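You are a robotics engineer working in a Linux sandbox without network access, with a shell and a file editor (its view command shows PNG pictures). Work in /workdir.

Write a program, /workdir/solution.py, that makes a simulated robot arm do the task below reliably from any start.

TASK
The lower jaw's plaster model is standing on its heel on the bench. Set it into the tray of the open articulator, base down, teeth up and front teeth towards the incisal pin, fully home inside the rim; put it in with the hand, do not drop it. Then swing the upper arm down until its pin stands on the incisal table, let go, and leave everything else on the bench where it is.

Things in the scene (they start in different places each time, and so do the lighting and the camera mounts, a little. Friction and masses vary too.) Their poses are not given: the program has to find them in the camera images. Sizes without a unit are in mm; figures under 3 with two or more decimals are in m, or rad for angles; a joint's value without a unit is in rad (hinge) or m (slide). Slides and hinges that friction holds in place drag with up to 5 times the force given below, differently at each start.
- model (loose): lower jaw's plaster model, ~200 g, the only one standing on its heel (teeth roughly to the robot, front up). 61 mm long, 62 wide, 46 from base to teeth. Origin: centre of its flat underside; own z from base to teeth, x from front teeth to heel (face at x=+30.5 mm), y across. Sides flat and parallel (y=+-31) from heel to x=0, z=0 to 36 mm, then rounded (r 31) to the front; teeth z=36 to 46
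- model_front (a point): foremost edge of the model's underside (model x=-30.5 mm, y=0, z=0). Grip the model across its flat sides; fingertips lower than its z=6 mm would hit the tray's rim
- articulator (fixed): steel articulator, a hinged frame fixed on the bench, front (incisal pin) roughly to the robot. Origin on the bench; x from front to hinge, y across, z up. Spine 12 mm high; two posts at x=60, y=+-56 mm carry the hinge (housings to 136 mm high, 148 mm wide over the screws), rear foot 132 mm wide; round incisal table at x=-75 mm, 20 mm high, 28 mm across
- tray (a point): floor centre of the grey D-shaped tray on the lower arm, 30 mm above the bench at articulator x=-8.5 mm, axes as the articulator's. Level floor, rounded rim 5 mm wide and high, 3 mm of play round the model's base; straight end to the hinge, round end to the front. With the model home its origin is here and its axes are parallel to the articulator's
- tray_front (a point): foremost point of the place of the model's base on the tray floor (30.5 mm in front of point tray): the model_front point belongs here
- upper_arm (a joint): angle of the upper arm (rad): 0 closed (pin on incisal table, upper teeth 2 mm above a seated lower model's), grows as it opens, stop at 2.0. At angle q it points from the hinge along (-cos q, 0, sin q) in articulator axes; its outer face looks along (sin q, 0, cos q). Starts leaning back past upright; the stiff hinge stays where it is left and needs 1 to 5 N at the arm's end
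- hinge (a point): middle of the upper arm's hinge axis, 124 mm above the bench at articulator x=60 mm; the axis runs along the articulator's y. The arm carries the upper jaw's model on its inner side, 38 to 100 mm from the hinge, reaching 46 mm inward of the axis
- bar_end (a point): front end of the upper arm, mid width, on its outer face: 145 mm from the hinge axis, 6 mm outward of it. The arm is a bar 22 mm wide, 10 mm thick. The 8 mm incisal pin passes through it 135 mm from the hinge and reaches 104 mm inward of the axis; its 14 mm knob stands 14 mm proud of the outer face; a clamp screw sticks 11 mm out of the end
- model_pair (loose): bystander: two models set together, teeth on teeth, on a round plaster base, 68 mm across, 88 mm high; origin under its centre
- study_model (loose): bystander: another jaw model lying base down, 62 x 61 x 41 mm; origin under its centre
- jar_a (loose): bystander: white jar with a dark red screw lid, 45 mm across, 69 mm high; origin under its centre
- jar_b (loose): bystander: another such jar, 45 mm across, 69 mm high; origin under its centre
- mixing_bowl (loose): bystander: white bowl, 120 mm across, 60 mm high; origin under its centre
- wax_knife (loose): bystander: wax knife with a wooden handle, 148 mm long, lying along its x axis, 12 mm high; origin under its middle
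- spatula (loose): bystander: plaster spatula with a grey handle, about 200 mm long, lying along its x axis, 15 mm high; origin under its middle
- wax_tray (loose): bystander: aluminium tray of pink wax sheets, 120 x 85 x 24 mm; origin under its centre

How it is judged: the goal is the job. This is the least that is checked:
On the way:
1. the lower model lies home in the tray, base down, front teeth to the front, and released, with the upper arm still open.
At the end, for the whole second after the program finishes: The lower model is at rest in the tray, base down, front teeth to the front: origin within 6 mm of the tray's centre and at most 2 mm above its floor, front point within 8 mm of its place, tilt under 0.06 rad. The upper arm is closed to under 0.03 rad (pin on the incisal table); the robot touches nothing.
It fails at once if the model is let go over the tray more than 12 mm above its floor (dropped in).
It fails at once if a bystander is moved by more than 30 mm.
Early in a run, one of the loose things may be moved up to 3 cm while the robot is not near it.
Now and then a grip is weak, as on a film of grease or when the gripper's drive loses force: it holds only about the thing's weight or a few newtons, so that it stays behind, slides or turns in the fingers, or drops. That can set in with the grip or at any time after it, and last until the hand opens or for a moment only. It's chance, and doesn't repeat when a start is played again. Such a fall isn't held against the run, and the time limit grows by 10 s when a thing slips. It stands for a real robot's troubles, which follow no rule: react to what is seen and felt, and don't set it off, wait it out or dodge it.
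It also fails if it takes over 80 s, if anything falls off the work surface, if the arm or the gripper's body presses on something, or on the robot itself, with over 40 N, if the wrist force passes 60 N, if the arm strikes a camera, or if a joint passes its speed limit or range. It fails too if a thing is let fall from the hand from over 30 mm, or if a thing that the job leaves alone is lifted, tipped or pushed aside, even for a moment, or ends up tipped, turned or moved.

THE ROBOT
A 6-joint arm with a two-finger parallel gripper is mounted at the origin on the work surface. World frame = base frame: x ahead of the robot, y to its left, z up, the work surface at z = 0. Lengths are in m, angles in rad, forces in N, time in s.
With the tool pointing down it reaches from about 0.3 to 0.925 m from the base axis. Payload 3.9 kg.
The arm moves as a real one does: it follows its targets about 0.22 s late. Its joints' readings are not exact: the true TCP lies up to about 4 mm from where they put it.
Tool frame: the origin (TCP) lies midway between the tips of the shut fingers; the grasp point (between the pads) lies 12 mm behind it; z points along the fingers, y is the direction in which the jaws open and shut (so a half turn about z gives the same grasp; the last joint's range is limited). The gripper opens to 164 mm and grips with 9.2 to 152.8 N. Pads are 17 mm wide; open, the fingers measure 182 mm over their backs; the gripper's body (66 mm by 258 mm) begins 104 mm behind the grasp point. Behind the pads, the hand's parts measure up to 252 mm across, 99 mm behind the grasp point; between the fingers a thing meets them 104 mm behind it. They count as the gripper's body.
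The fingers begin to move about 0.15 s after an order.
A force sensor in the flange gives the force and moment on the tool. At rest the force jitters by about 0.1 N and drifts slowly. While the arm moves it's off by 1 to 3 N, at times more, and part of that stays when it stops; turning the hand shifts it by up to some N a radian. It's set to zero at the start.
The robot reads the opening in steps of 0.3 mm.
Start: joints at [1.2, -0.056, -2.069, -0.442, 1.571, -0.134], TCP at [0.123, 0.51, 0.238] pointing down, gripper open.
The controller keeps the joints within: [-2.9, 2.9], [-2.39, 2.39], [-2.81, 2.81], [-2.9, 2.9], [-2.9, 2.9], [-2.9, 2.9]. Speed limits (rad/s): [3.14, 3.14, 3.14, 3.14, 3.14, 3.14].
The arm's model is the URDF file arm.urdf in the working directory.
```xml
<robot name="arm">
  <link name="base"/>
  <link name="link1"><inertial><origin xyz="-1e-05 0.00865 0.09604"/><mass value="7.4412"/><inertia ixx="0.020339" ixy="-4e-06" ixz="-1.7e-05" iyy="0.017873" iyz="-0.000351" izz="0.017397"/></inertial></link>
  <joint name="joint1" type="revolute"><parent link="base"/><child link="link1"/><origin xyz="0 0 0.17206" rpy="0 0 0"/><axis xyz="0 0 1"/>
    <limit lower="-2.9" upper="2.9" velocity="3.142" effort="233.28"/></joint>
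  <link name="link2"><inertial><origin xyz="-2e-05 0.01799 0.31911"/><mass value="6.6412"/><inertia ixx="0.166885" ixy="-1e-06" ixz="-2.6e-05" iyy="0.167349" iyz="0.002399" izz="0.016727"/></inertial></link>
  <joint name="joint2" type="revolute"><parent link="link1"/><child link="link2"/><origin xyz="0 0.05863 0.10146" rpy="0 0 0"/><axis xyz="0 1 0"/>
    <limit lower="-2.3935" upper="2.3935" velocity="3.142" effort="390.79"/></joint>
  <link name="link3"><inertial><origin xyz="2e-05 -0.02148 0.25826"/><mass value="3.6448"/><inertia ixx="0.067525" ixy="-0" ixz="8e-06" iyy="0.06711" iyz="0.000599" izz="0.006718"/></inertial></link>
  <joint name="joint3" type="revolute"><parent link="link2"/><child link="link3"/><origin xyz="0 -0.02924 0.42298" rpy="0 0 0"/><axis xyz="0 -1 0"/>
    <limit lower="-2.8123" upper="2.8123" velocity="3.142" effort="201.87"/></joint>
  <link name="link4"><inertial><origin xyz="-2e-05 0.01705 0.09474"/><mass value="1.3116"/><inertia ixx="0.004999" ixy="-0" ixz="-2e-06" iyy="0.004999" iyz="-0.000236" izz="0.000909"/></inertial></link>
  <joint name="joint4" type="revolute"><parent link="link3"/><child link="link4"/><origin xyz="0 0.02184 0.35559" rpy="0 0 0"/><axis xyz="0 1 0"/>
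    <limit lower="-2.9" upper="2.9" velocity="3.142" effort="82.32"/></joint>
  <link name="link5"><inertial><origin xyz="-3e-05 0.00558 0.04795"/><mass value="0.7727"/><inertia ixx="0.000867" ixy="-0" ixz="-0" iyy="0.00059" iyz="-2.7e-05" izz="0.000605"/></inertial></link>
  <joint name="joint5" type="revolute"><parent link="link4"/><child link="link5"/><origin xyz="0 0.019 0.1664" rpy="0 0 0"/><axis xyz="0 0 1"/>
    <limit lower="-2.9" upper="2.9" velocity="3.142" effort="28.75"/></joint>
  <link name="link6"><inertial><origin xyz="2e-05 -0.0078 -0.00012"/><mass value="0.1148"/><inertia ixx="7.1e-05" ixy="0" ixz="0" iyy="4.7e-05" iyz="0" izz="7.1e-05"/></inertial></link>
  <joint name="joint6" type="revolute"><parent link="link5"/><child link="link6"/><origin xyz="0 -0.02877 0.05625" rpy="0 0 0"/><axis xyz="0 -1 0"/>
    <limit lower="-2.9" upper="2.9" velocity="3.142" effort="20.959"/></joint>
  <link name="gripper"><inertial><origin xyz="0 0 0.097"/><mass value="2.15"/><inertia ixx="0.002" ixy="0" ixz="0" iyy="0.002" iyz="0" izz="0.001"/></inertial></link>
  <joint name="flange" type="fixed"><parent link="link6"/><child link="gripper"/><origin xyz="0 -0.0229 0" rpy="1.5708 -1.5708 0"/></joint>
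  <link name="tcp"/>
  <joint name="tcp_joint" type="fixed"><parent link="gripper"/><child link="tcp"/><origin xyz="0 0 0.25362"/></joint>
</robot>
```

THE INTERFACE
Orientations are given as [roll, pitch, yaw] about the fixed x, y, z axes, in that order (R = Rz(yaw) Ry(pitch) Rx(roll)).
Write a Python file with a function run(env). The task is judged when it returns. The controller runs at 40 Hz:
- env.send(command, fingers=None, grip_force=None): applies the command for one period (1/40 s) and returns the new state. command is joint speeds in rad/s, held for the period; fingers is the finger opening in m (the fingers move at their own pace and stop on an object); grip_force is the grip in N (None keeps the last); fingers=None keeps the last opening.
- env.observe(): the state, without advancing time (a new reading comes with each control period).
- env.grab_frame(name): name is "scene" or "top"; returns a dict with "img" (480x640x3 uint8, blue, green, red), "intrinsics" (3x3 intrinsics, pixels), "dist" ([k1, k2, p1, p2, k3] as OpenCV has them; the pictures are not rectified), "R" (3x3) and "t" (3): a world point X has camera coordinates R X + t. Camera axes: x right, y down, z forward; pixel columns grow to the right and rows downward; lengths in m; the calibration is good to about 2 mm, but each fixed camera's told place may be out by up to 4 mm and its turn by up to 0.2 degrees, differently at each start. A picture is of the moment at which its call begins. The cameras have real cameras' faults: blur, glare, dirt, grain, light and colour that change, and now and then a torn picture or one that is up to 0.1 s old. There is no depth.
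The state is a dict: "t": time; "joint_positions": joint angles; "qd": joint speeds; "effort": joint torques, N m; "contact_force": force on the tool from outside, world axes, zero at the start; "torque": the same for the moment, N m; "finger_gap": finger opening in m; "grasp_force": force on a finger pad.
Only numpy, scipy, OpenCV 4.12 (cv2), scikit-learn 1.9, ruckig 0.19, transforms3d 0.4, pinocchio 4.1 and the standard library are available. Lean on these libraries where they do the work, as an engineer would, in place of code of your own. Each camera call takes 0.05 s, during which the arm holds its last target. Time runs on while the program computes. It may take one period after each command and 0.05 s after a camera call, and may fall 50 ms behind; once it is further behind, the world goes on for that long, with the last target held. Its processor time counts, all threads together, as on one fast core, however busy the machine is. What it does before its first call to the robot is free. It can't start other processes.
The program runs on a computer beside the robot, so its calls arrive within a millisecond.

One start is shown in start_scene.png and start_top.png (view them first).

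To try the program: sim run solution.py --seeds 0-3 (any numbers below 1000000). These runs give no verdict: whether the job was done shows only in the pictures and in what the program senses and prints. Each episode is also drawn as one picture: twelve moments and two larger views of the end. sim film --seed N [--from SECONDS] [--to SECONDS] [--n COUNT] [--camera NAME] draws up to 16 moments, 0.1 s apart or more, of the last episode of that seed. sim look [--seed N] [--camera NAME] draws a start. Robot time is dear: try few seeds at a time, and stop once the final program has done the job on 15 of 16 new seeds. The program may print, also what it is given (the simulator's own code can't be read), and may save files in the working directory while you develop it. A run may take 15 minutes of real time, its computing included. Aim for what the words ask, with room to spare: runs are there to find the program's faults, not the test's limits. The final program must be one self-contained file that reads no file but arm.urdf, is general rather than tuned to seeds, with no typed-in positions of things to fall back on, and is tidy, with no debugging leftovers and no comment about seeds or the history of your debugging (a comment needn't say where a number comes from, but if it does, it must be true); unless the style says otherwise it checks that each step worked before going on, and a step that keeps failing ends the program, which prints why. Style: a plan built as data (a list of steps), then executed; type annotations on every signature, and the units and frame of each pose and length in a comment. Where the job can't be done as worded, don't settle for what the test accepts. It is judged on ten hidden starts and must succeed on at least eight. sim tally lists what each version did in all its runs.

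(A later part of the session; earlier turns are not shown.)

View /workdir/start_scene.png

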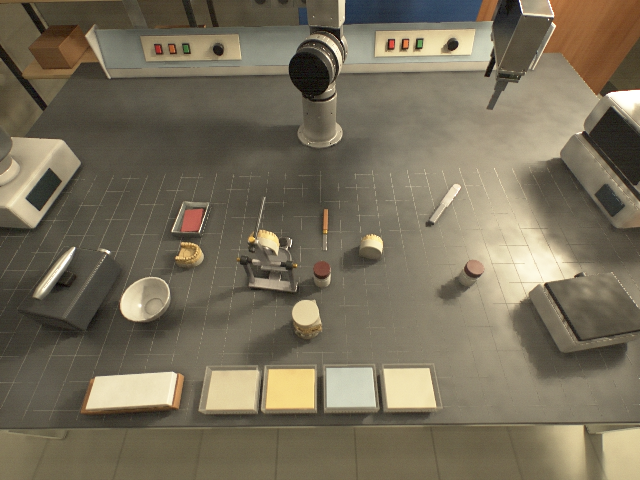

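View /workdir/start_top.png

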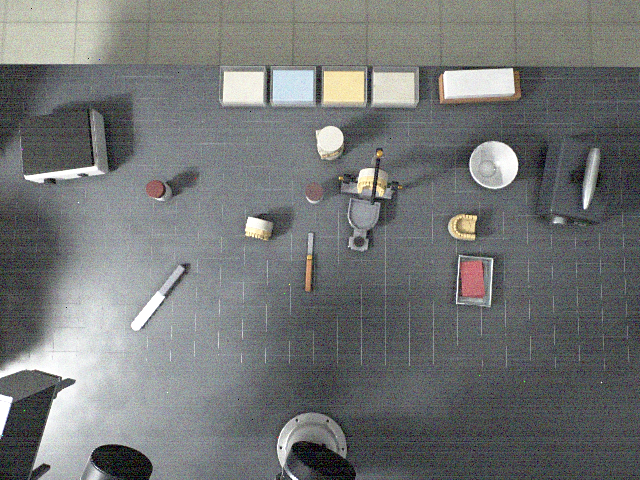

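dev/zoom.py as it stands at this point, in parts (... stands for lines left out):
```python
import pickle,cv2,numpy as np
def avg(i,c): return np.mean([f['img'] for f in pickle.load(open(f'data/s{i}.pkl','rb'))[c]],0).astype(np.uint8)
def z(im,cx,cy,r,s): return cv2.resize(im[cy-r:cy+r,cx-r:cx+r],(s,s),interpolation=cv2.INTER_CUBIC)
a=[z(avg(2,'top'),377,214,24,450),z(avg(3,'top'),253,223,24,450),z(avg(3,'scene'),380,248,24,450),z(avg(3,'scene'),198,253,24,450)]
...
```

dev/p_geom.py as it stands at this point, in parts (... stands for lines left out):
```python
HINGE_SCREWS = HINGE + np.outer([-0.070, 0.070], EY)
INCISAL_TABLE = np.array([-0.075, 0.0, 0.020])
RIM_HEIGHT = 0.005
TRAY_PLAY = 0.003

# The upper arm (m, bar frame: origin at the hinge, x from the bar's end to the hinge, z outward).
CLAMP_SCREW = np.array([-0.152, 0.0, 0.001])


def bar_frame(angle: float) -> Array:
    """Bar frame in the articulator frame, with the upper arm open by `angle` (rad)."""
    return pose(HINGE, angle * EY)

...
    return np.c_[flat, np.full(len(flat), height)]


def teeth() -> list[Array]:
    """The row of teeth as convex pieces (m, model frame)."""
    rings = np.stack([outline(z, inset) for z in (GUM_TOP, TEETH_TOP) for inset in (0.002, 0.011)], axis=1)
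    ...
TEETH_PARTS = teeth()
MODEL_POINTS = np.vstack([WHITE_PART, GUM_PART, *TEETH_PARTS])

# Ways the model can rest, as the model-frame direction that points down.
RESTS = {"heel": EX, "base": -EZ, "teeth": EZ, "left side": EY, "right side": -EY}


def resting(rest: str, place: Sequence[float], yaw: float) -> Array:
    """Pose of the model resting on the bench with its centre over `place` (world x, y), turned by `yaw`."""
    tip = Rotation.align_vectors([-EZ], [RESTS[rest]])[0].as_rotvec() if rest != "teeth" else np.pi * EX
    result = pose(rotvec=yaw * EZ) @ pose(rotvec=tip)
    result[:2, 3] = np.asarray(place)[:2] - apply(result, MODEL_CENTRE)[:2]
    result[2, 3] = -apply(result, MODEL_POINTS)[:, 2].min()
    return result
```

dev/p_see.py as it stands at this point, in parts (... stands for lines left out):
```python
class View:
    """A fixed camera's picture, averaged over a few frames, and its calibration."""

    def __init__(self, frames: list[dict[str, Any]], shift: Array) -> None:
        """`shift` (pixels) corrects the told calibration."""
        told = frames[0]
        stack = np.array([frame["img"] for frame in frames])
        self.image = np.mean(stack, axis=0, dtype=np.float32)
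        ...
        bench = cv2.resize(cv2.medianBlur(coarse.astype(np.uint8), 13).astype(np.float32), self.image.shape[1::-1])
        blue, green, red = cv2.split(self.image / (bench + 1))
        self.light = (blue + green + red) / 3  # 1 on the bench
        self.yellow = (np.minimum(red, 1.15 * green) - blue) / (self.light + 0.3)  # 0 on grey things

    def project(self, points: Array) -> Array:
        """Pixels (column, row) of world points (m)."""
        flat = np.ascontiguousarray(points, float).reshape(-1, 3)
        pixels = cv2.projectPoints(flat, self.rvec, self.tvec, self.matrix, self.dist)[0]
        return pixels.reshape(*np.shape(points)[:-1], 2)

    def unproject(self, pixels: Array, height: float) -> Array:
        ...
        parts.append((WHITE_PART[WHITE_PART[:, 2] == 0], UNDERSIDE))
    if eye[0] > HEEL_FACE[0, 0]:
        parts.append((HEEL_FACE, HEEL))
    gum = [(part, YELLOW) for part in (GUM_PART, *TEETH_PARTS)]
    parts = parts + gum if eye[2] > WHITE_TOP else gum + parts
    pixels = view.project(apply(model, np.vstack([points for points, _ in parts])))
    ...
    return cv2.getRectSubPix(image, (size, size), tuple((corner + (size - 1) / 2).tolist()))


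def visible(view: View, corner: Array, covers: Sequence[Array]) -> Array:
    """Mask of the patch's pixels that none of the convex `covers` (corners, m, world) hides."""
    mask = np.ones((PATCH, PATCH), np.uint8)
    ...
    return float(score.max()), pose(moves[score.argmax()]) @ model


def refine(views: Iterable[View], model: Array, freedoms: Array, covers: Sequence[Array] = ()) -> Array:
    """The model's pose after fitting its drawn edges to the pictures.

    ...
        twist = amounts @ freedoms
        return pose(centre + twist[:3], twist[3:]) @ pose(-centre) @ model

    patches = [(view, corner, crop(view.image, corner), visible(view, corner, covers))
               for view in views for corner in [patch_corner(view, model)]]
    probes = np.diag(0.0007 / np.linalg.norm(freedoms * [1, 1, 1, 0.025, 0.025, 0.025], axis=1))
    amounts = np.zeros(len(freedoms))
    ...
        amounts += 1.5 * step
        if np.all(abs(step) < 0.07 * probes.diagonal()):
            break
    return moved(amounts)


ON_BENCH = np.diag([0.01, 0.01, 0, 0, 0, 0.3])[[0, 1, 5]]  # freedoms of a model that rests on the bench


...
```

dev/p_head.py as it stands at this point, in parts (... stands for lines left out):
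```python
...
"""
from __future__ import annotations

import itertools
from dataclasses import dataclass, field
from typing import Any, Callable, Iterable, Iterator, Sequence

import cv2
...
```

```bash
cd /workdir; python3 - <<'E'
import pickle,numpy as np
for i in range(12):
    d=pickle.load(open(f'data/s{i}.pkl','rb'))
    for c in ('top','scene'):
        S=np.array([f['img'] for f in d[c]]).astype(np.float32).mean(-1); m=np.median(S,0)
        print(i,c,[(int((abs(s-m)>45).sum())) for s in S], np.round([s.mean() for s in S],0)[[0,4,9]])
E
python3 - <<'E'
s=open('/workdir/dev/p_geom.py').read()
a=s.index('def teeth()');b=s.index('# Ways the model')
s=s[:a]+'''def horseshoe(bottom: float, top: float, insets: tuple[float, float]) -> list[Array]:
    """The band of the model between two heights and two insets, as convex pieces (m, model frame)."""
    rings = np.stack([outline(z, inset) for z in (bottom, top) for inset in insets], axis=1)
    cuts = [0, 2, 5, 9, 12, 14]
    return [rings[a:b + 1].reshape(-1, 3) for a, b in zip(cuts, cuts[1:])]


BACKGROUND, WHITE, YELLOW, UNDERSIDE, HEEL = range(5)
WHITE_PART = np.vstack([outline(0.0), outline(WHITE_TOP)])
HEEL_FACE = WHITE_PART[WHITE_PART[:, 0] > 0.03]
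YELLOW_PARTS = horseshoe(WHITE_TOP, GUM_TOP, (0.0, 0.013)) + horseshoe(GUM_TOP, TEETH_TOP, (0.002, 0.011))
MODEL_POINTS = np.vstack([WHITE_PART, *YELLOW_PARTS])

'''+s[b:]
s=s.replace('''def resting(rest: str, place: Sequence[float], yaw: float) -> Array:
    """Pose of the model resting on the bench with its centre over `place` (world x, y), turned by `yaw`."""''','''def resting(rest: str, place: Sequence[float], yaw: float) -> Array:
    """Pose of the model resting on a level surface, its centre over `place` (m, world), turned by `yaw` (rad)."""''')
s=s.replace("result[2, 3] = -apply(result, MODEL_POINTS)[:, 2].min()","result[2, 3] = place[2] - apply(result, MODEL_POINTS)[:, 2].min()")
s+='''
@dataclass(frozen=True)
class Block:
    """A box that encloses some part: its frame's pose, and its lowest and highest corner (m, in that frame)."""

    frame: Array
    low: Sequence[float]
    high: Sequence[float]

    def corners(self) -> Array:
        """The eight corners (m, world)."""
        return apply(self.frame, list(itertools.product(*zip(self.low, self.high))))

    def points(self) -> Array:
        """Points (m, world) all over its faces, at most 12 mm apart."""
        axes = [np.linspace(a, b, int((b - a) / 0.012) + 2) for a, b in zip(self.low, self.high)]
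        grid = np.stack(np.meshgrid(*axes), -1).reshape(-1, 3)
        return apply(self.frame, grid[np.any((grid == self.low) | (grid == self.high), axis=1)])

    def touches(self, points: Array, margin: float) -> bool:
        """Whether any of the world points (m) is inside it or within `margin` (m) of it."""
        local = (points - self.frame[:3, 3]) @ self.frame[:3, :3]
        return bool(np.any(np.all((local > np.subtract(self.low, margin)) & (local < np.add(self.high, margin)), 1)))


def upper_blocks(articulator: Array, angle: float) -> list[Block]:
    """The articulator's axle, bar, upper model and pin, with the upper arm open by `angle` (rad)."""
    bar = articulator @ bar_frame(angle)
    return [Block(bar, (-0.012, -0.074, -0.012), (0.012, 0.074, 0.012)),
            Block(bar, (-0.156, -0.011, -0.004), (0.0, 0.011, 0.020)),
            Block(bar, (-0.100, -0.032, -0.046), (-0.038, 0.032, 0.0)),
            Block(bar, (-0.139, -0.004, -0.104), (-0.131, 0.004, 0.0))]


def lower_blocks(articulator: Array) -> list[Block]:
    """The articulator's incisal table, its tray up to the floor, and its posts."""
    return [Block(articulator, (-0.092, -0.022, 0.0), (-0.047, 0.022, 0.020)),
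            Block(articulator, (-0.047, -0.039, 0.0), (0.030, 0.039, TRAY[2])),
            Block(articulator, (0.048, -0.066, 0.0), (0.075, 0.066, HINGE[2]))]

'''
s=s.replace("TRAY_PLAY = 0.003\n","").replace("CLAMP_SCREW = np.array([-0.152, 0.0, 0.001])","""CLAMP_SCREW = np.array([-0.152, 0.0, 0.001])
BAR_FACE = 0.006  # z of the outer face
KNOB_TOP, KNOB_EDGES = 0.020, (0.128, 0.142)  # z of the pin's knob; its edges' distances from the hinge

JAR_RADIUS, JAR_HEIGHT = 0.0225, 0.069""")
open('/workdir/dev/p_geom.py','w').write(s)

s=open('/workdir/dev/p_head.py').read()
s=s[:s.index('def box(')].rstrip()+'\n\n'
open('/workdir/dev/p_head.py','w').write(s)

s=open('/workdir/dev/p_see.py').read()
s=s.replace("gum = [(part, YELLOW) for part in (GUM_PART, *TEETH_PARTS)]","gum = [(part, YELLOW) for part in YELLOW_PARTS]")
s=s.replace('''    def __init__(self, frames: list[dict[str, Any]], shift: Array) -> None:
        """`shift` (pixels) corrects the told calibration."""
''','''    def __init__(self, frames: list[dict[str, Any]], shift: Array, covers: Sequence[Block] = ()) -> None:
        """`shift` (pixels) corrects the told calibration; `covers` are things that may hide the model."""
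''')
s=s.replace('''# 0 on grey things
''','''# 0 on grey things
        self.red = (red - green) / (self.light + 0.3)
        hidden = np.zeros(self.light.shape, np.uint8)
        for block in covers:
            fill(hidden, self.project(block.corners()), 1)
        self.open = 1 - cv2.dilate(hidden, np.ones((3, 3))).astype(np.float32)  # 1 where no cover is
''')
a=s.index('def visible(');
s=s[:a]+'''def unhidden(views: dict[str, View], model: Array) -> list[View]:
    """The views that show a good part of the model at that pose."""
    def share(view: View) -> float:
        corner = patch_corner(view, model)
        return np.average(crop(view.open, corner), weights=1.000001 - draw_model(view, model, corner)[..., BACKGROUND])

    return [view for view in views.values() if share(view) > 0.45]


def likeness(view: View, model: Array, reach: int = 0) -> Array:
    """Correlation, -1 to 1, of the drawn model with the picture, for shifts of up to `reach` pixels each way."""
    corner = patch_corner(view, model)
    cover = draw_model(view, model, corner)
    mask = cv2.dilate((cover[..., BACKGROUND] < 0.5).astype(np.float32), np.ones((9, 9))) * crop(view.open, corner)
    shades = [0, 1, 0.85, 0.65 - 0.35 * model[2, 2], 0.65 + 0.35 * model[2, 0]]
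    total = 0
    for image, drawn in ((view.light, cover @ np.float32(shades)), (view.yellow, cover[..., YELLOW])):
        window = crop(image, corner - reach, PATCH + 2 * reach)
        score = cv2.matchTemplate(window, np.ascontiguousarray(drawn), cv2.TM_CCOEFF_NORMED, mask=mask)
        total = total + np.nan_to_num(score, posinf=0, neginf=0) / 2
    return total


@dataclass(frozen=True)
class Sighting:
    """A pose of the model and its correlation, -1 to 1, with the pictures."""

    model: Array
    score: float


def slide(views: Sequence[View], model: Array, radius: float) -> Sighting:
    """The best match of the model when moved level by up to `radius` (m) along world x and y."""
    steps = np.arange(-radius, radius + 1e-6, 0.002)
    moves = np.stack(np.meshgrid(steps, steps, [0.0]), -1).reshape(-1, 3)
    centre = apply(model, MODEL_CENTRE)
    scores = []
    for view in views:
        shifts = view.project(centre + moves) - view.project(centre)
        reach = int(abs(shifts).max()) + 1
        scores.append(sample(likeness(view, model, reach), shifts + reach))
    score = np.mean(scores, axis=0)
    return Sighting(pose(moves[score.argmax()]) @ model, float(score.max()))


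'''+s[s.index('def refine('):s.index('ON_BENCH =')]+'''LEVEL = np.diag([0.01, 0.01, 0, 0, 0, 0.3])[[0, 1, 5]]  # freedoms of a model that rests on a level surface


def find_model(views: dict[str, View], guesses: Iterable[Array], radius: float, freedoms: Array = LEVEL) -> Sighting:
    """The model's best fitting pose, starting from guessed poses that may be off by `radius` (m) sideways."""
    rough = [(slide(usable, guess, radius), usable) for guess in guesses if (usable := unhidden(views, guess))]
    rough.sort(key=lambda hit: -hit[0].score)
    fitted = [refine(usable, hit.model, freedoms) for hit, usable in rough[:4] if hit.score > rough[0][0].score - 0.08]
    return max(fitted, key=lambda hit: hit.score, default=Sighting(np.eye(4), 0.0))


def yellow_places(views: dict[str, View]) -> list[Array]:
    """Places (m, world) on the bench where either camera sees a yellow patch as large as a row of teeth."""
    places: list[Array] = []
    for view in views.values():
        found = peaks(spots(view.yellow, 7.0) * view.open, 0.002)
        points = view.unproject(found[:, :2], 0.035) * [1, 1, 0]
        for point in points[in_search_area(points)][:6]:
            if all(np.linalg.norm(point - place) > 0.03 for place in places):
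                places.append(point)
    return places


def find_jars(views: dict[str, View]) -> list[Block]:
    """The jars: red discs on which both cameras agree at the height of a lid."""
    top, scene = views["top"], views["scene"]
    lids = top.unproject(peaks(spots(top.red, 7.0) * top.open, 0.008)[:, :2], JAR_HEIGHT)
    redness = spots(scene.red, 7.0)
    lids = lids[in_search_area(lids) & (sample(redness, scene.project(lids)) > 0.03)] if len(lids) else lids
    return [Block(pose(lid), (-JAR_RADIUS, -JAR_RADIUS, -JAR_HEIGHT), (JAR_RADIUS, JAR_RADIUS, 0.0)) for lid in lids]

'''
s=s.replace("def refine(views: Iterable[View], model: Array, freedoms: Array, covers: Sequence[Array] = ()) -> Array:","def refine(views: Sequence[View], model: Array, freedoms: Array) -> Sighting:")
s=s.replace("visible(view, corner, covers))\n","crop(view.open, corner))\n")
s=s.replace("    return moved(amounts)\n","    return Sighting(moved(amounts), float(np.mean([likeness(view, moved(amounts)) for view in views])))\n")
open('/workdir/dev/p_see.py','w').write(s)
E
cat > dev/p_arm.py <<'E'

# ---------------------------------------------------------------- the robot

PERIOD = 0.025
LAG_PERIODS = 8  # how far the arm trails its targets
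JOINT_RANGE = np.array([2.9, 2.39, 2.81, 2.9, 2.9, 2.9]) - 0.015
TOP_SPEED = 2.4  # rad/s
FLANGE_TO_TCP = 0.25362
PAD_SETBACK = 0.012  # from the TCP back to the grasp point
FINGER_HALF_WIDTH = 0.0085
KNOCK = 18.0  # N: a force that no free move should meet

# The wrist has two ways of holding the tool, told apart by the sign of joint 5. Slanting the tool outward close to
# the base takes the folded one; reaching down behind the articulator takes the straight one. The wrist changes
# over between these postures (rad, joints 2 to 5), high above everything on the bench.
FOLDED, STRAIGHT = -1, 1
RAISED = {FOLDED: (0.05, -1.4, 2.3, -np.pi / 2), STRAIGHT: (0.0, -1.5, 0.0, np.pi / 2)}


def wrist_of(joints: Array) -> int:
    """FOLDED or STRAIGHT."""
    return int(np.sign(joints[4]))


def raised(wrist: int, like: Array) -> Array:
    """Joints (rad) of the raised posture, with the first and last joints as in `like`."""
    return np.r_[like[0], RAISED[wrist], like[5]]


def ramp(length: float, speed: float, acceleration: float) -> Array:
    """The share of a move of that length done after each period; units are m or rad, and s."""
    if length < 1e-6:
        return np.ones(1)
    limits, trajectory = ruckig.InputParameter(1), ruckig.Trajectory(1)
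    limits.current_position, limits.target_position = [0.0], [length]
    limits.max_velocity, limits.max_acceleration, limits.max_jerk = [speed], [acceleration], [10 * acceleration]
    ruckig.Ruckig(1).calculate(limits, trajectory)
    times = np.minimum(np.arange(PERIOD, trajectory.duration + PERIOD, PERIOD), trajectory.duration)
    return np.array([trajectory.at_time(time)[0][0] for time in times]) / length


class Arm:
    """The arm's kinematics and bulk."""

    def __init__(self) -> None:
        self.model = pin.buildModelFromUrdf("arm.urdf")
        self.data = self.model.createData()
        self.frame = self.model.getFrameId("tcp")

    def tool(self, joints: Array) -> Array:
        """The tool's pose for joints (rad)."""
        pin.framesForwardKinematics(self.model, self.data, joints)
        return self.data.oMf[self.frame].homogeneous.copy()

    def solve_near(self, tool: Array, seed: Array) -> Array | None:
        """Joints (rad) near `seed` that give the tool a pose, whatever their range; None if out of reach."""
        joints = seed.copy()
        for _ in range(30):
            now = self.tool(joints)
            error = np.r_[tool[:3, 3] - now[:3, 3], pin.log3(tool[:3, :3] @ now[:3, :3].T)]
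            if abs(error).max() < 1e-5:
                return joints
            jacobian = pin.computeFrameJacobian(self.model, self.data, joints, self.frame, pin.LOCAL_WORLD_ALIGNED)
            step = jacobian.T @ np.linalg.solve(jacobian @ jacobian.T + 1e-5 * np.eye(6), error)
            joints += step * min(1.0, 0.5 / abs(step).max())
        return None

    def solve(self, tool: Array, wrist: int, spare: float = 0.0) -> Array | None:
        """Joints (rad) for a tool pose, with `spare` (rad) left of their range and room between the links."""
        behind = apply(tool, -0.3 * EZ)
        seed = np.array([np.arctan2(behind[1], behind[0]), 0.6, -1.7, 1.9 if wrist == FOLDED else -1.0, wrist * 1.5, 0])
        seed[5] = heading(np.linalg.inv(self.tool(seed)) @ tool)
        joints = self.solve_near(tool, seed)
        if joints is None:
            return None
        joints[5] = (joints[5] + np.pi) % (2 * np.pi) - np.pi
        roomy = -2.55 < joints[2] < -0.35 and abs(joints[3]) < 2.5 and 0.4 < wrist * joints[4] < 2.6
        return joints if roomy and np.all(abs(joints) < JOINT_RANGE - spare) else None

    def hand_blocks(self, joints: Array, opening: float) -> list[Block]:
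        """The two fingers, each as tip and shank, at an opening (m)."""
        tool, inner = self.tool(joints), opening / 2
        return [block for side in (tool, tool @ pose(rotvec=np.pi * EZ)) for block in (
            Block(side, (-FINGER_HALF_WIDTH, inner, -0.050), (FINGER_HALF_WIDTH, inner + 0.009, 0.0)),
            Block(side, (-0.014, inner, -0.111), (0.014, inner + 0.013, -0.050)))]

    def body_blocks(self, joints: Array) -> list[Block]:
        """The gripper's body, the wrist and the forearm."""
        tool = self.tool(joints)
        forearm, wrist = (self.data.oMi[index].homogeneous.copy() for index in (3, 4))
        return [Block(tool, (-0.033, -0.129, -0.245), (0.033, 0.129, -0.111)),
                Block(tool, (-0.035, -0.035, -0.365), (0.035, 0.035, -0.245)),
                Block(wrist, (-0.040, -0.020, 0.0), (0.040, 0.058, 0.260)),
                Block(wrist, (-0.048, -0.105, -0.048), (0.048, 0.070, 0.048)),
                Block(forearm, (-0.045, -0.065, 0.0), (0.045, 0.020, 0.356))]


class Robot(Arm):
    """The arm in motion. Every move stops short if it meets a force that it does not expect."""

    def __init__(self, env: Any) -> None:
        super().__init__()
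        self.env = env
        self.state = env.observe()
        self.target = np.array(self.state["joint_positions"])  # rad
        self.opening = float(self.state["finger_gap"])  # m, as ordered
        self.carrying = False
        self.readings: deque[Array] = deque(maxlen=3)
        self.step_to(self.target)

    @property
    def joints(self) -> Array:
        """The measured joints (rad)."""
        return np.array(self.state["joint_positions"])

    @property
    def gap(self) -> float:
        """The measured finger opening (m)."""
        return float(self.state["finger_gap"])

    def step_to(self, joints: Array) -> None:
        """Spend one period moving the target to joints (rad), or as far as the top speed allows."""
        speeds = (joints - self.target) / PERIOD
        speeds /= max(1.0, abs(speeds).max() / TOP_SPEED)
        self.state = self.env.send(speeds, fingers=self.opening, grip_force=GRIP_FORCE)
        self.target = self.target + speeds * PERIOD
        self.readings.append(np.r_[self.state["contact_force"], self.state["torque"]])

    def wait(self, seconds: float, until: Callable[[], bool] = lambda: False) -> None:
        """Hold still for a time, or until a condition is met."""
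        for _ in range(round(seconds / PERIOD)):
            self.step_to(self.target)
            if until():
                return

    def settle(self) -> None:
        """Let the arm catch up with its target."""
        self.wait(0.2)
        self.wait(0.5, until=lambda: abs(self.state["qd"]).max() < 0.012)

    def open_to(self, opening: float) -> None:
        """Order an opening (m) and wait for the fingers to get there or to stop on something."""
        self.opening, self.carrying = opening, False
        self.wait(0.25)
        self.wait(1.5, until=lambda: abs(self.gap - opening) < 0.001 or self.state["grasp_force"] > GRIP_FORCE / 2)

    def holds_something(self) -> bool:
        """Whether something keeps the fingers from shutting as far as they are ordered to."""
        return self.gap > self.opening + 0.004

    def wrench(self) -> Array:
        """Force (N) and moment (N m) on the flange, world axes, over the last few periods."""
        return np.mean(self.readings, axis=0)

    def tip_force(self, zero: Array) -> Array:
        """Force (N, world axes) near the fingertips since the wrench read `zero`.

        Across the fingers it is taken from the moment, which is far steadier than the force reading.
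        """
        change, axis = self.wrench() - zero, self.tool(self.joints)[:3, 2]
        return axis * (change[:3] @ axis) + np.cross(change[3:], axis) / FLANGE_TO_TCP

    def follow(self, path: Sequence[Array], stop: Callable[[], bool] = lambda: False, limit: float = KNOCK) -> Array | None:
        """Send joint targets (rad), one a period; if `stop` comes true, halt and give the tool's pose at that time."""
        if np.any(abs(np.array(path)) > JOINT_RANGE + 0.01):
            raise StepFailed("a move would leave a joint's range")
        zero, sent = self.wrench(), deque([self.target], maxlen=LAG_PERIODS)
        for joints in path:
            self.step_to(joints)
            sent.append(self.target)
            knocked = np.linalg.norm((self.wrench() - zero)[:3]) > limit
            lost = self.carrying and not self.holds_something()
            if knocked or lost or stop():
                halted = self.tool(self.joints)
                while abs(self.target - sent[0]).max() > 1e-9:
                    self.step_to(sent[0])
                if knocked or lost:
                    raise StepFailed("the hand met something" if knocked else "the model slipped out of the fingers")
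                return halted
        return None

    def track(self, tools: Iterable[Array]) -> list[Array]:
        """Joint targets (rad) that take the tool through closely spaced poses, starting from where it is."""
        path = [self.target]
        for tool in tools:
            joints = self.solve_near(tool, path[-1])
            if joints is None:
                raise StepFailed("a move would leave the arm's reach")
            path.append(joints)
        return path[1:]

    def swing(self, joints: Array, speed: float = 2.2, acceleration: float = 5.0) -> None:
        """Move all joints in step to `joints` (rad); the limits (rad/s, rad/s^2) are the wrist's, twice the arm's."""
        change = joints - self.target
        length = abs(change * [2, 2, 2, 1, 1, 1]).max()
        self.follow(self.target + np.outer(ramp(length, speed, acceleration), change))

    def glide(self, tool: Array, speed: float = 0.2) -> None:
        """Move the tool to a pose along a straight line, at up to `speed` (m/s)."""
        start = self.tool(self.target)
        shift, turn = tool[:3, 3] - start[:3, 3], pin.log3(start[:3, :3].T @ tool[:3, :3])
        shares = ramp(max(np.linalg.norm(shift), 0.15 * np.linalg.norm(turn)), speed, 0.7)
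        self.follow(self.track(pose(share * shift) @ start @ pose(rotvec=share * turn) for share in shares))

    def shift(self, offset: Array, speed: float = 0.2) -> None:
        """Move the tool by an offset (m, world axes) without turning it."""
        self.glide(pose(offset) @ self.tool(self.target), speed)

    def feel_down(self, distance: float, speed: float, force: float, zero: Array | None = None) -> float | None:
        """Lower the tool by up to `distance` (m) until `force` (N) bears on it; its height (m) then, if it does.

        `zero` is the wrench with nothing touched; by default it is read before moving.
        """
        self.settle()
        free, start = self.wrench() if zero is None else zero, self.tool(self.target)
        depths = np.arange(0.0, distance + speed * PERIOD * LAG_PERIODS, speed * PERIOD)
        halted = self.follow(self.track(pose(-depth * EZ) @ start for depth in depths),
                             lambda: self.tip_force(free)[2] > force, KNOCK + force)
        return None if halted is None else float(halted[2, 3])

E
cat > dev/p_plan.py <<'E'

# ---------------------------------------------------------------- choosing a grip

GRIP_FORCE = 70.0
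FINGER_ROOM = 0.028  # how much wider than the model the fingers open
STANDOFF = 0.085  # how far back along the fingers the hand waits before it grips
HOVER = 0.020  # height of the model's base over the tray's floor for the last look
ENTRY = 0.040  # how far in front of the tray the model comes down to that height


@dataclass(frozen=True)
class Grip:
    """A way to hold the model: the tool's pose in the model frame, and the width (m) between the pads."""

    tool: Array
    width: float


def grips(point: Sequence[float], along: Array, across: Array, width: float) -> list[Grip]:
    """Both ways round of gripping at a point (m), fingers pointing `along`, jaws shutting `across` (model frame)."""
    frame = pose(point)
    frame[:3, :3] = np.c_[np.cross(across, along), across, along]
    return [Grip(frame @ pose(PAD_SETBACK * EZ, turn * EZ), width) for turn in (0.0, np.pi)]


def side_grips(*degrees: float) -> list[Grip]:
    """Grips on the flat sides; at 0 degrees the fingers point at the heel, at 90 at the base."""
    return [grip for angle in np.radians(degrees)
            for grip in grips((0.007, 0.0, 0.023), np.cos(angle) * EX - np.sin(angle) * EZ, EY, MODEL_WIDTH)]


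# Slanting in from the front, the hand can take the model off its heel and stays clear of the upper arm at the tray.
TRAY_GRIPS = side_grips(30, 40, 50)
# The others serve to stand a fallen model up; one that lies on a side is taken by its base and a row of teeth.
ALL_GRIPS = TRAY_GRIPS + side_grips(0, 65, 90, 115, 140, -25, -45, -65, -90) + [
    grip for side in (-1, 1) for angle in np.radians([35, 50, 65])
    for grip in grips((0.006, -0.021 * side, TEETH_TOP / 2), np.cos(angle) * EX + side * np.sin(angle) * EY, EZ, TEETH_TOP)]


@dataclass(frozen=True)
class Transfer:
    """One carry of the model, to the tray or to a pose on the bench from which it can go there."""

    grip: Grip
    standoff: Array  # joints (rad) before the hand goes in to grip
    lift: float  # m
    turned: Array  # joints (rad) with the model turned as it will be put down, over its free place on the bench
    entry: Array | None = None  # joints (rad) in front of the tray, if that is the goal
    rest: Array | None = None  # the model's pose on the bench, if that is the goal


class Planner:
    """Finds grips and paths that are within the joints' range and clear of what stands on the bench."""

    def __init__(self, arm: Arm, home: Array, spot: Array, obstacles: Sequence[Block]) -> None:
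        """`home` is the model's pose in the tray, `spot` a free place (m, world) on the bench."""
        self.arm, self.home, self.spot = arm, home, spot
        self.points = np.vstack([block.points() for block in obstacles])

    def clear(self, joints: Array, opening: float, held: Grip | None = None) -> bool:
        """Whether the robot at joints (rad) and a finger opening (m), and the model if held, touch nothing."""
        groups = [(self.arm.hand_blocks(joints, opening), 0.004, 0.004),
                  (self.arm.body_blocks(joints), 0.058 if held is None else 0.045, 0.012)]
        if held is not None:
            model = self.arm.tool(joints) @ np.linalg.inv(held.tool)
            groups.append(([Block(model, MODEL_POINTS.min(0), MODEL_POINTS.max(0))], 0.008, 0.010))
        return not any(block.corners()[:, 2].min() < height or block.touches(self.points, margin)
                       for blocks, height, margin in groups for block in blocks)

    def clear_way(self, start: Array, end: Array, opening: float, held: Grip | None = None) -> bool:
        """Whether all is clear along a joint move (rad)."""
        count = int(abs((end - start) * [5, 5, 4, 3, 2, 1]).max() / 0.2) + 2
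        return all(self.clear(joints, opening, held) for joints in np.linspace(start, end, count)[1:])

    def standoff(self, model: Array, grip: Grip, wrist: int, spare: float = 0.0) -> Array | None:
        """Joints (rad) from which the open hand can go straight in to a grip on the model and out again."""
        tool = model @ grip.tool
        if tool[2, 2] > -0.4:
            return None
        for stop in (tool, pose(0.05 * EZ) @ tool, tool @ pose(-STANDOFF / 2 * EZ), tool @ pose(-STANDOFF * EZ)):
            joints = self.arm.solve(stop, wrist, spare)
            if joints is None or not self.clear(joints, grip.width + FINGER_ROOM):
                return None
        return joints

    def lift_for(self, model: Array, grip: Grip, turned: Array, least: float) -> float | None:
        """The lowest lift (m) from which the held model can swing to the joints `turned` (rad)."""
        for lift in least + np.array([0.0, 0.025, 0.05, 0.09]):
            joints = self.arm.solve(pose(lift * EZ) @ model @ grip.tool, wrist_of(turned))
            if joints is not None and self.clear(joints, grip.width, grip) and self.clear_way(joints, turned, grip.width, grip):
                return float(lift)
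        return None

    def to_tray(self, model: Array, spare: float = 0.0) -> Transfer | None:
        """A transfer that takes the model from a pose to the tray in one grip."""
        outward = np.arctan2(self.spot[1], self.spot[0])
        for grip in TRAY_GRIPS:
            seated = self.arm.solve(self.home @ grip.tool, FOLDED, 0.02)
            backed_off = self.arm.solve(self.home @ grip.tool @ pose(-STANDOFF * EZ), FOLDED)
            standoff = self.standoff(model, grip, FOLDED, spare)
            if seated is None or backed_off is None or standoff is None:
                continue
            for height, yaw in itertools.product((0.06, 0.09), (0.0, 0.2, -0.2, 0.4, -0.4, 0.6, -0.6)):
                entry = self.arm.solve(self.home @ pose(-ENTRY * EX + (height - TRAY[2]) * EZ) @ grip.tool, FOLDED)
                upright = resting("base", self.spot + height * EZ, outward + yaw)
                turned = self.arm.solve(upright @ grip.tool, FOLDED, 0.04)
                if entry is None or turned is None or abs(turned[5] - entry[5]) > np.pi / 2:
                    continue
                if self.clear_way(turned, entry, grip.width, grip) and (lift := self.lift_for(model, grip, turned, 0.05)):
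                    return Transfer(grip, standoff, lift, turned, entry=entry)
        return None

    def to_bench(self, model: Array, now: Array) -> Transfer | None:
        """The shortest transfer, for an arm now at joints (rad), to a resting pose that is nearer the goal."""
        outward = np.arctan2(self.spot[1], self.spot[0])
        rests = [(abs(yaw), resting(rest, self.spot, outward + turn + yaw))
                 for rest, turn in (("heel", np.pi), ("base", 0.0))
                 for yaw in (0.0, 0.25, -0.25, 0.45, -0.45, 0.7, -0.7, 1.4, -1.4, 2.3, -2.3, np.pi)]
        ready = [off < 1.0 and self.to_tray(rest, 0.08) is not None for off, rest in rests]
        options = []
        for grip, wrist in itertools.product(ALL_GRIPS, (FOLDED, STRAIGHT)):
            standoff = self.standoff(model, grip, wrist)
            for is_ready, (off, rest) in zip(ready, rests) if standoff is not None else ():
                tool = rest @ grip.tool
                down = self.arm.solve(tool, wrist) if tool[2, 2] < -0.4 else None
                if down is not None:
                    cost = abs(down - standoff).max() + 0.5 * abs(standoff - now).max() + 3 * (wrist != FOLDED)
                    options.append((cost + (0 if is_ready else 20 + 5 * off), grip, wrist, standoff, rest))
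        for _, grip, wrist, standoff, rest in sorted(options, key=lambda option: option[0]):
            for height in (0.015, 0.06) if self.standoff(rest, grip, wrist) is not None else ():
                turned = self.arm.solve(pose(height * EZ) @ rest @ grip.tool, wrist)
                if turned is not None and (lift := self.lift_for(model, grip, turned, height)):
                    return Transfer(grip, standoff, lift, turned, rest=rest)
        return None

    def route(self, start: Array, end: Array, opening: float) -> list[Array]:
        """Joint waypoints (rad) that bring the empty hand from `start` to `end`."""
        up, over = raised(wrist_of(start), start), raised(wrist_of(end), end)
        ways = [[end], [over, end], [up, over, end]] if wrist_of(start) == wrist_of(end) else [[up, over, end]]
        for way in ways:
            if all(self.clear_way(a, b, opening) for a, b in zip([start, *way], way)):
                return way
        raise StepFailed("there is no clear way for the arm")

E
cat > dev/p_job.py <<'E'

# ---------------------------------------------------------------- the job

SEEN = 0.5  # the least correlation at which the model counts as seen
TOUCH = 2.5  # N: a light touch of the held model
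PUSH_RADIUS = 0.110  # where the fingertips ride on the upper arm, from the hinge: just short of the pin's knob
# Where to try the model in turn if it stands on the rim (m, articulator frame).
SEAT_SEARCH = 0.004 * np.array([(0, 0, 0), (1, 0, 0), (-1, 0, 0), (0, 1, 0), (0, -1, 0),
                                (1, 1, 0), (1, -1, 0), (-0.8, 0.8, 0), (-0.8, -0.8, 0)])


@dataclass
class Job:
    """The robot and what it knows so far. Poses are in the world frame."""

    robot: Robot
    shifts: dict[str, Array] = field(default_factory=lambda: {name: np.zeros(2) for name in CAMERAS})  # pixels
    articulator: Array | None = None
    arm_angle: float = 0.0  # rad
    jars: list[Block] = field(default_factory=list)
    spot: Array | None = None  # where the model stood (m, world): free bench once it is lifted
    other_yellows: list[Array] = field(default_factory=list)  # places (m, world) of the other plaster models
    model: Array | None = None  # the model's pose when last seen or put down
    transfer: Transfer | None = None
    held: Array | None = None  # the tool's pose in the model frame, as last seen
    way_back: list[Array] = field(default_factory=list)  # joints (rad) that lead back over the free place

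    @property
    def home(self) -> Array:
        """The model's pose when it lies in the tray."""
        return self.articulator @ pose(TRAY)

    def planner(self) -> Planner:
        """A planner for the bench as last seen."""
        blocks = lower_blocks(self.articulator) + upper_blocks(self.articulator, self.arm_angle) + self.jars
        return Planner(self.robot, self.home, self.spot, blocks)

    def look(self, behind_articulator: bool = True) -> dict[str, View]:
        """Fresh pictures with the arm at rest, masked where the robot or the upper arm is in the way."""
        robot = self.robot
        robot.settle()
        covers = robot.hand_blocks(robot.joints, robot.gap) + robot.body_blocks(robot.joints)
        if behind_articulator:
            covers += upper_blocks(self.articulator, self.arm_angle)
        frames = [{name: robot.env.grab_frame(name) for name in CAMERAS} for _ in range(3)]
        return {name: View([pair[name] for pair in frames], self.shifts[name], covers) for name in CAMERAS}

    def travel(self, joints: Array) -> None:
        """Bring the empty hand to joints (rad) by a clear way."""
        for waypoint in self.planner().route(self.robot.target, joints, self.robot.opening):
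            self.robot.swing(waypoint)


def find_the_articulator(job: Job) -> None:
    """Locate the articulator, and bring the two cameras to agree on it."""
    job.articulator, job.shifts = find_articulator(job.look(behind_articulator=False))


def survey_the_bench(job: Job) -> None:
    """Measure the upper arm's angle, and find the jars and the model that stands on its heel."""
    job.arm_angle = find_arm_angle(job.look(behind_articulator=False), job.articulator)
    if job.arm_angle < 1.4:
        raise StepFailed("the upper arm does not look open")
    views = job.look()
    places = yellow_places(views)
    seen = find_model(views, [resting("heel", place, np.pi + yaw) for place in places for yaw in (-0.5, -0.17, 0.17, 0.5)], 0.036)
    if seen.score < SEEN:
        raise StepFailed("no model standing on its heel is to be seen")
    job.model, job.jars = seen.model, find_jars(views)
    job.spot = apply(seen.model, MODEL_CENTRE) * [1, 1, 0]
    job.other_yellows = [place for place in places if np.linalg.norm(place - job.spot) > 0.06]


def choose_a_grip(job: Job) -> None:
    """Plan the next carry: to the tray if one grip can do that, else to a better pose on the bench."""
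    planner = job.planner()
    job.transfer = planner.to_tray(job.model) or planner.to_bench(job.model, job.robot.target)
    if job.transfer is None:
        raise StepFailed("no grip on the model is within reach and clear of the other things")


def reach_for_the_model(job: Job) -> None:
    """Bring the open hand near the model, and follow it if it has been moved in the meantime."""
    for _ in range(3):
        job.robot.opening = job.transfer.grip.width + FINGER_ROOM
        job.travel(job.transfer.standoff)
        views, before = job.look(), apply(job.model, MODEL_CENTRE)
        guesses = [pose(before, yaw * EZ) @ pose(-before) @ job.model for yaw in (0.0, -0.3, 0.3)]
        seen = find_model(views, guesses, 0.036)
        if seen.score < SEEN:
            raise StepFailed("the model is not where it was")
        after = apply(seen.model, MODEL_CENTRE)
        if job.held is None:
            job.spot = after * [1, 1, 0]
        job.model, job.jars = seen.model, find_jars(views) or job.jars
        choose_a_grip(job)
        if np.linalg.norm(after - before) < 0.005 and abs(job.transfer.standoff - job.robot.target).max() < 0.15:
            return
    raise StepFailed("the model does not stay in one place")


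def check_width(job: Job) -> None:
    """Fail unless the fingers are as far apart as the model is wide."""
    if abs(job.robot.gap - job.transfer.grip.width) > 0.0025:
        raise StepFailed(f"the fingers are {job.robot.gap * 1000:.1f} mm apart, so they do not hold the model squarely")


def grip_the_model(job: Job) -> None:
    """Go in along the fingers and shut them."""
    robot, grip = job.robot, job.transfer.grip
    job.way_back, job.held = [], grip.tool
    robot.glide(job.model @ grip.tool @ pose(-STANDOFF * EZ))
    robot.glide(job.model @ grip.tool, 0.1)
    robot.settle()
    robot.open_to(grip.width - 0.015)
    robot.wait(0.15)
    check_width(job)
    robot.carrying = True


def lift_and_turn(job: Job) -> None:
    """Lift the model and turn it as it is to be put down, over its free place."""
    job.robot.shift(job.transfer.lift * EZ)
    job.way_back = [job.transfer.turned]
    job.robot.swing(job.transfer.turned, 2.2, 4.0)
    check_width(job)


def stand_it_on_the_bench(job: Job) -> None:
    """Put the model down in a pose from which another grip can take it on."""
    robot, transfer = job.robot, job.transfer
    robot.glide(pose(0.007 * EZ) @ transfer.rest @ transfer.grip.tool)
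    job.way_back = []
    if robot.feel_down(0.016, 0.010, TOUCH) is None:
        raise StepFailed("the model did not touch the bench")
    job.model = transfer.rest
    let_go(job)


def see_held_model(job: Job) -> None:
    """Measure where the model is in the hand; fail if it has slid or turned there."""
    views, tool = job.look(), job.robot.tool(job.robot.joints)
    check_width(job)
    expected = tool @ np.linalg.inv(job.held)
    if not unhidden(views, expected):
        return
    freedoms = np.vstack([LEVEL * [1, 1, 1, 1, 1, 0.1], np.r_[0, 0, 0, 0.1 * tool[:3, 1]]])
    seen = find_model(views, [expected], 0.012, freedoms)
    error = np.linalg.inv(tool @ np.linalg.inv(job.transfer.grip.tool)) @ seen.model
    slid, turned = np.linalg.norm(apply(error, MODEL_CENTRE) - MODEL_CENTRE), np.linalg.norm(pin.log3(error[:3, :3]))
    if seen.score < SEEN or slid > 0.009 or turned > 0.15:
        raise StepFailed(f"the model has moved in the fingers ({slid * 1000:.0f} mm, {turned:.2f} rad, match {seen.score:.2f})")
    offset = apply(seen.model, MODEL_CENTRE) - apply(expected, MODEL_CENTRE)
    job.held = np.linalg.inv(pose(offset) @ expected) @ tool


def carry_over_the_tray(job: Job) -> None:
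    """Bring the model in under the upper arm, and see where it is there."""
    robot, transfer = job.robot, job.transfer
    robot.swing(transfer.entry, 1.4, 3.0)
    job.way_back = [transfer.entry, transfer.turned]
    robot.glide(job.home @ pose(HOVER * EZ) @ job.held, 0.08)
    see_held_model(job)


def seat_the_model(job: Job) -> None:
    """Feel for the top of the rim, then for the floor: the model is home when it goes a rim's height lower."""
    robot = job.robot
    job.way_back = [robot.target, job.transfer.entry, job.transfer.turned]
    seated = job.home @ job.held
    axes = job.articulator[:3, :3]
    robot.glide(pose(axes @ (0.010 * EY) + (RIM_HEIGHT + 0.007) * EZ) @ seated, 0.05)
    rim = robot.feel_down(0.014, 0.007, TOUCH)
    if rim is None:
        raise StepFailed("the model did not touch the tray's rim")
    above = rim + 0.003
    for offset in SEAT_SEARCH:
        robot.shift((above - robot.tool(robot.target)[2, 3]) * EZ)
        robot.glide(pose(axes @ offset + (above - seated[2, 3]) * EZ) @ seated, 0.05)
        floor = robot.feel_down(RIM_HEIGHT + 0.007, 0.007, TOUCH)
        if floor is None:
            raise StepFailed("the model did not touch the tray's floor")
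        if rim - floor > 0.7 * RIM_HEIGHT:
            job.way_back, job.model = [], job.home
            return
    raise StepFailed("the model does not go in between the rims")


def let_go(job: Job) -> None:
    """Open the fingers and draw them back along their length."""
    robot = job.robot
    robot.open_to(job.transfer.grip.width + FINGER_ROOM)
    if robot.gap < robot.opening - 0.005:
        raise StepFailed("the fingers do not open")
    robot.glide(robot.tool(robot.target) @ pose(-STANDOFF * EZ))


def check_the_seat(job: Job) -> None:
    """See that the released model lies inside the rim."""
    job.travel(raised(FOLDED, job.robot.target))
    seen = find_model(job.look(), [job.home], 0.012)
    error = np.linalg.inv(job.home) @ seen.model
    if seen.score < SEEN or abs(error[:2, 3]).max() > 0.0048 or abs(heading(error)) > 0.15:
        raise StepFailed("the model does not look home in the tray")


def pushing_pose(articulator: Array, angle: float) -> Array:
    """Pose of the shut hand, pointing down, that just touches the upper arm's outer face or knob at `angle` (rad)."""
    sin, cos = max(np.sin(angle), 1e-3), np.cos(angle)
    on_face = BAR_FACE + FINGER_HALF_WIDTH * sin
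    on_knob = max(KNOB_TOP + (FINGER_HALF_WIDTH - (edge - PUSH_RADIUS) * cos) / sin for edge in KNOB_EDGES)
    return articulator @ pose(apply(bar_frame(angle), (-PUSH_RADIUS, 0.0, max(on_face, on_knob))), np.pi * EX)


def swing_the_arm_down(job: Job) -> None:
    """Push the upper arm round with the shut fingers, until the pin is felt to stand on the incisal table."""
    robot = job.robot
    start, nearly_shut = job.arm_angle + 0.2, min(0.1, job.arm_angle + 0.1)
    first = pushing_pose(job.articulator, start)
    over = pose((max(apply(job.articulator @ bar_frame(job.arm_angle), CLAMP_SCREW)[2] + 0.03 - first[2, 3], 0.0)) * EZ) @ first
    options = [(joints, turn) for turn in (pose(), pose(rotvec=np.pi * EZ))
               if (joints := robot.solve(over @ turn, STRAIGHT, 0.25)) is not None]
    if not options:
        raise StepFailed("the back of the upper arm is out of reach")
    joints, turn = min(options, key=lambda option: abs(option[0][5] - robot.target[5]))
    robot.opening = 0.0
    job.travel(joints)
    robot.glide(first @ turn, 0.12)
    robot.settle()
    free = robot.wrench()
    angles = start + (nearly_shut - start) * ramp(start - nearly_shut, 0.5, 1.0)
    robot.follow(robot.track(pushing_pose(job.articulator, angle) @ turn for angle in angles), limit=40.0)
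    drag = max(robot.tip_force(free)[2], 0.0)
    height = robot.feel_down(nearly_shut * PUSH_RADIUS + 0.008, 0.006, drag + 9.0, free)
    if height is None or height > pushing_pose(job.articulator, 0.0)[2, 3] + 0.007:
        raise StepFailed("the upper arm did not stop on the incisal table")


def stand_clear(job: Job) -> None:
    """Lift the hand off the upper arm, swing it out of the cameras' way and measure the upper arm's angle."""
    robot = job.robot
    if robot.tool(robot.target)[2, 3] < 0.3:
        robot.shift(0.03 * EX * 0 + (0.32 - robot.tool(robot.target)[2, 3]) * EZ)
    aside = raised(wrist_of(robot.target), robot.target)
    aside[0] += np.copysign(0.6, -aside[0]) - aside[0]
    robot.swing(aside)
    job.arm_angle = find_arm_angle(job.look(behind_articulator=False), job.articulator)


def check_it_is_shut(job: Job) -> None:
    """See that the upper arm has stayed down."""
    stand_clear(job)
    if job.arm_angle > 0.08:
        raise StepFailed(f"the upper arm is still open by {job.arm_angle:.2f} rad")


def free_the_hand(job: Job) -> None:
    """Put the model down on its free place if it is still held, and raise the open hand."""
    robot = job.robot
    robot.carrying = False
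    robot.wait(0.2)
    if robot.holds_something():
        for joints in job.way_back:
            robot.swing(joints, 1.6, 3.0)
        if robot.holds_something():
            robot.feel_down(robot.tool(robot.target)[2, 3], 0.018, TOUCH)
    job.way_back = []
    if robot.tool(robot.target)[2, 3] < 0.15:
        let_go(job)
    robot.swing(raised(wrist_of(robot.target), robot.target))


def find_the_model_again(job: Job) -> None:
    """Find the model however it has come to lie, on the bench or in the tray."""
    views = job.look()
    places = [place for place in yellow_places(views)
              if all(np.linalg.norm(place - other) > 0.035 for other in job.other_yellows)]
    tray = job.home[:3, 3]
    places = [tray if np.linalg.norm((place - tray)[:2]) < 0.035 else place for place in places[:3]]
    yaws = np.linspace(-np.pi, np.pi, 16, endpoint=False)
    seen = find_model(views, [resting(rest, place, yaw) for place in places for rest in RESTS for yaw in yaws], 0.030)
    if seen.score < SEEN:
        raise StepFailed("the model is not to be seen")
    job.model = seen.model


def recover_the_model(job: Job) -> None:
    """Get back to an empty hand and a known model."""
    free_the_hand(job)
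    find_the_model_again(job)


# ---------------------------------------------------------------- the plan

@dataclass(frozen=True)
class Step:
    """A step of the plan. Its action raises StepFailed unless it has worked."""

    name: str
    action: Callable[[Job], None]
    on_failure: str  # the step to go to if it fails
    when: Callable[[Job], bool] = lambda job: True  # it is skipped otherwise
    then: str | None = None  # the step to go to if it works, if that is not the next one


ATTEMPTS = 3
END = "end"
PLAN = [
    Step("find the articulator", find_the_articulator, "find the articulator"),
    Step("survey the bench", survey_the_bench, "survey the bench"),
    Step("choose a grip", choose_a_grip, "recover the model"),
    Step("reach for the model", reach_for_the_model, "recover the model"),
    Step("grip the model", grip_the_model, "recover the model"),
    Step("lift and turn it", lift_and_turn, "recover the model"),
    Step("stand it on the bench", stand_it_on_the_bench, "recover the model",
         when=lambda job: job.transfer.rest is not None, then="choose a grip"),
    Step("check the hold", see_held_model, "recover the model"),
    Step("carry it over the tray", carry_over_the_tray, "recover the model"),
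    Step("seat it", seat_the_model, "recover the model"),
    Step("let go", let_go, "recover the model"),
    Step("check the seat", check_the_seat, "recover the model"),
    Step("swing the upper arm down", swing_the_arm_down, "stand clear"),
    Step("check it is shut", check_it_is_shut, "swing the upper arm down", then=END),
    # Reached only after a failure.
    Step("recover the model", recover_the_model, "recover the model", then="choose a grip"),
    Step("stand clear", stand_clear, "stand clear", then="swing the upper arm down"),
]


def execute(plan: Sequence[Step], job: Job) -> None:
    """Carry out the steps; give up on one that has failed ATTEMPTS times."""
    index = {step.name: number for number, step in enumerate(plan)} | {END: len(plan)}
    failures: Counter[str] = Counter()
    number = 0
    while number < len(plan):
        step = plan[number]
        number += 1
        if not step.when(job):
            continue
        try:
            step.action(job)
        except StepFailed as reason:
            failures[step.name] += 1
            print(f"{job.robot.state['t']:.1f} s: '{step.name}' failed: {reason}")
            if failures[step.name] == ATTEMPTS:
                print(f"Giving up: '{step.name}' has failed {ATTEMPTS} times.")
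                return
            number = index[step.on_failure]
        else:
            number = index[step.then] if step.then else number
    print(f"{job.robot.state['t']:.1f} s: the model is in the tray and the articulator is shut.")


def run(env: Any) -> None:
    """Do the job."""
    execute(PLAN, Job(Robot(env)))
E
sed -i 's/^import itertools/import itertools\nfrom collections import Counter, deque/; s/Iterable, Iterator,/Iterable,/' dev/p_head.py
cat > dev/p_log.py <<'E'

# ======== development logging (not part of the solution)
import pickle, hashlib, dataclasses, time as _time
_L=[]; _LOOKS=[]; _tag=['']; _J=[None]
np.set_printoptions(suppress=True,linewidth=200,legacy='1.25')
_st=Robot.step_to
def _step(self,j):
    _st(self,j); s=self.state
    _L.append((_tag[0],s['t'],self.target.copy(),s['joint_positions'],s['contact_force'],s['torque'],s['finger_gap'],s['grasp_force']))
Robot.step_to=_step
_vi=View.__init__
def _vinit(self,frames,shift,covers=()):
    _vi(self,frames,shift,covers); _LOOKS.append(dict(tag=_tag[0],frames=frames,shift=shift,covers=[(b.frame,b.low,b.high) for b in covers]))
View.__init__=_vinit
_fm=find_model
def find_model(views,guesses,radius,freedoms=LEVEL):
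    guesses=list(guesses); r=_fm(views,guesses,radius,freedoms); _LOOKS[-1].update(found=r.model,guesses=guesses,freedoms=freedoms,radius=radius)
    if guesses:
        e=np.linalg.inv(guesses[0])@r.model; c=apply(r.model,MODEL_CENTRE)
        print(f'   fit {r.score:.2f} views',[k for k,v in views.items() if v in unhidden(views,r.model)], *(('d',((c-apply(guesses[0],MODEL_CENTRE))*1e3).round(1)[:2],'rot',pin.log3(e[:3,:3]).round(3)) if len(guesses)<4 else ('at',c.round(3),'down',(-r.model[2,:3]).round(1))))
    return r
_fd=Robot.feel_down
def _feel(self,*a,**k):
    n=len(_L); r=_fd(self,*a,**k); j=_J[0]
    F=np.array([l[4] for l in _L[n:]])
    print('   feel',None if r is None else (round(r*1e3,1), 'model z',round((r-(j.home@j.held)[2,3])*1e3,1)),'th',round(a[2],1)); return r
Robot.feel_down=_feel
def _wrap(s):
    def act(job):
        _tag[0]=s.name; _J[0]=job; t=job.robot.state['t']; n=len(_L)
        try: s.action(job)
        finally:
            x=''
            if s.name=='choose a grip' and job.transfer: x=('tray' if job.transfer.rest is None else 'BENCH',round(np.degrees(np.arctan2(-job.transfer.grip.tool[2,2],job.transfer.grip.tool[0,2]))),job.transfer.standoff.round(2),job.transfer.lift,job.transfer.turned.round(2))
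            if s.name in('survey the bench','check it is shut'): x=(job.articulator[:2,3].round(3),round(heading(job.articulator),2),'q',round(job.arm_angle,3),[b.frame[:2,3].round(2) for b in job.jars])
            if len(_L)>n:
                F=np.array([l[4] for l in _L[n:]]); x=(x,'dF',round(np.linalg.norm(F-F[0],axis=1).max(),1),'gap',round(job.robot.gap*1e3,1),'gf',round(min(l[7] for l in _L[n:])))
            print(f'{t:5.1f} {s.name}',*x)
    return dataclasses.replace(s,action=act)
PLAN=[_wrap(s) for s in PLAN]
_run=run
def run(env):
    try: _run(env)
    finally:
        j=_J[0]; h=hashlib.md5(_LOOKS[0]['frames'][0]['t'].tobytes()).hexdigest()[:6]; print('log',h)
        pickle.dump(dict(L=_L,looks=_LOOKS,A=j.articulator,spot=j.spot,other=j.other_yellows),open(f'/workdir/data/run_{h}.pkl','wb'))
E
cat > dev/build.sh <<'E'
cd /workdir; cat dev/p_head.py dev/p_geom.py dev/p_see.py dev/p_arm.py dev/p_plan.py dev/p_job.py > solution.py; cat solution.py dev/p_log.py > dev/logged.py
E
sh dev/build.sh
cat > dev/tplan.py <<'E'
import sys,pickle,time; sys.path.insert(0,'/workdir')
from solution import *
np.set_printoptions(suppress=True,linewidth=200,legacy='1.25')
class Env:
    def __init__(s,d): s.d=d; s.q=d['state']['joint_positions'].copy(); s.t=0; s.n=0; s.g=.164
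    def observe(s): return dict(t=s.t,joint_positions=s.q.copy(),qd=np.zeros(6),contact_force=np.zeros(3),torque=np.zeros(3),finger_gap=s.g,grasp_force=0)
    def send(s,c,fingers=None,grip_force=None): s.q+=c*.025; s.t+=.025; s.g=fingers; return s.observe()
    def grab_frame(s,n): s.t+=.05; s.n+=1; return s.d[n][s.n//2%10]
if __name__=='__main__':
  for i in range(12):
    j=Job(Robot(Env(pickle.load(open(f'data/s{i}.pkl','rb')))))
    find_the_articulator(j);survey_the_bench(j);t=time.process_time();choose_a_grip(j);T=j.transfer
    print(i,j.arm_angle.__round__(2),[b.frame[:2,3].round(2) for b in j.jars],'tray' if T.rest is None else 'BENCH',round(np.degrees(np.arctan2(-T.grip.tool[2,2],T.grip.tool[0,2]))),T.standoff.round(2),T.lift,T.turned.round(2),j.robot.tool(T.turned)[2,3].round(3),round(time.process_time()-t,2),len(j.planner().route(j.robot.target,T.standoff,.09)))
    j.robot.target=raised(FOLDED,T.turned);j.robot.env.q=j.robot.target.copy()
    try: swing_the_arm_down(j)
    except StepFailed as e: print('   ',e)
E
OMP_NUM_THREADS=1 python3 dev/tplan.py
```

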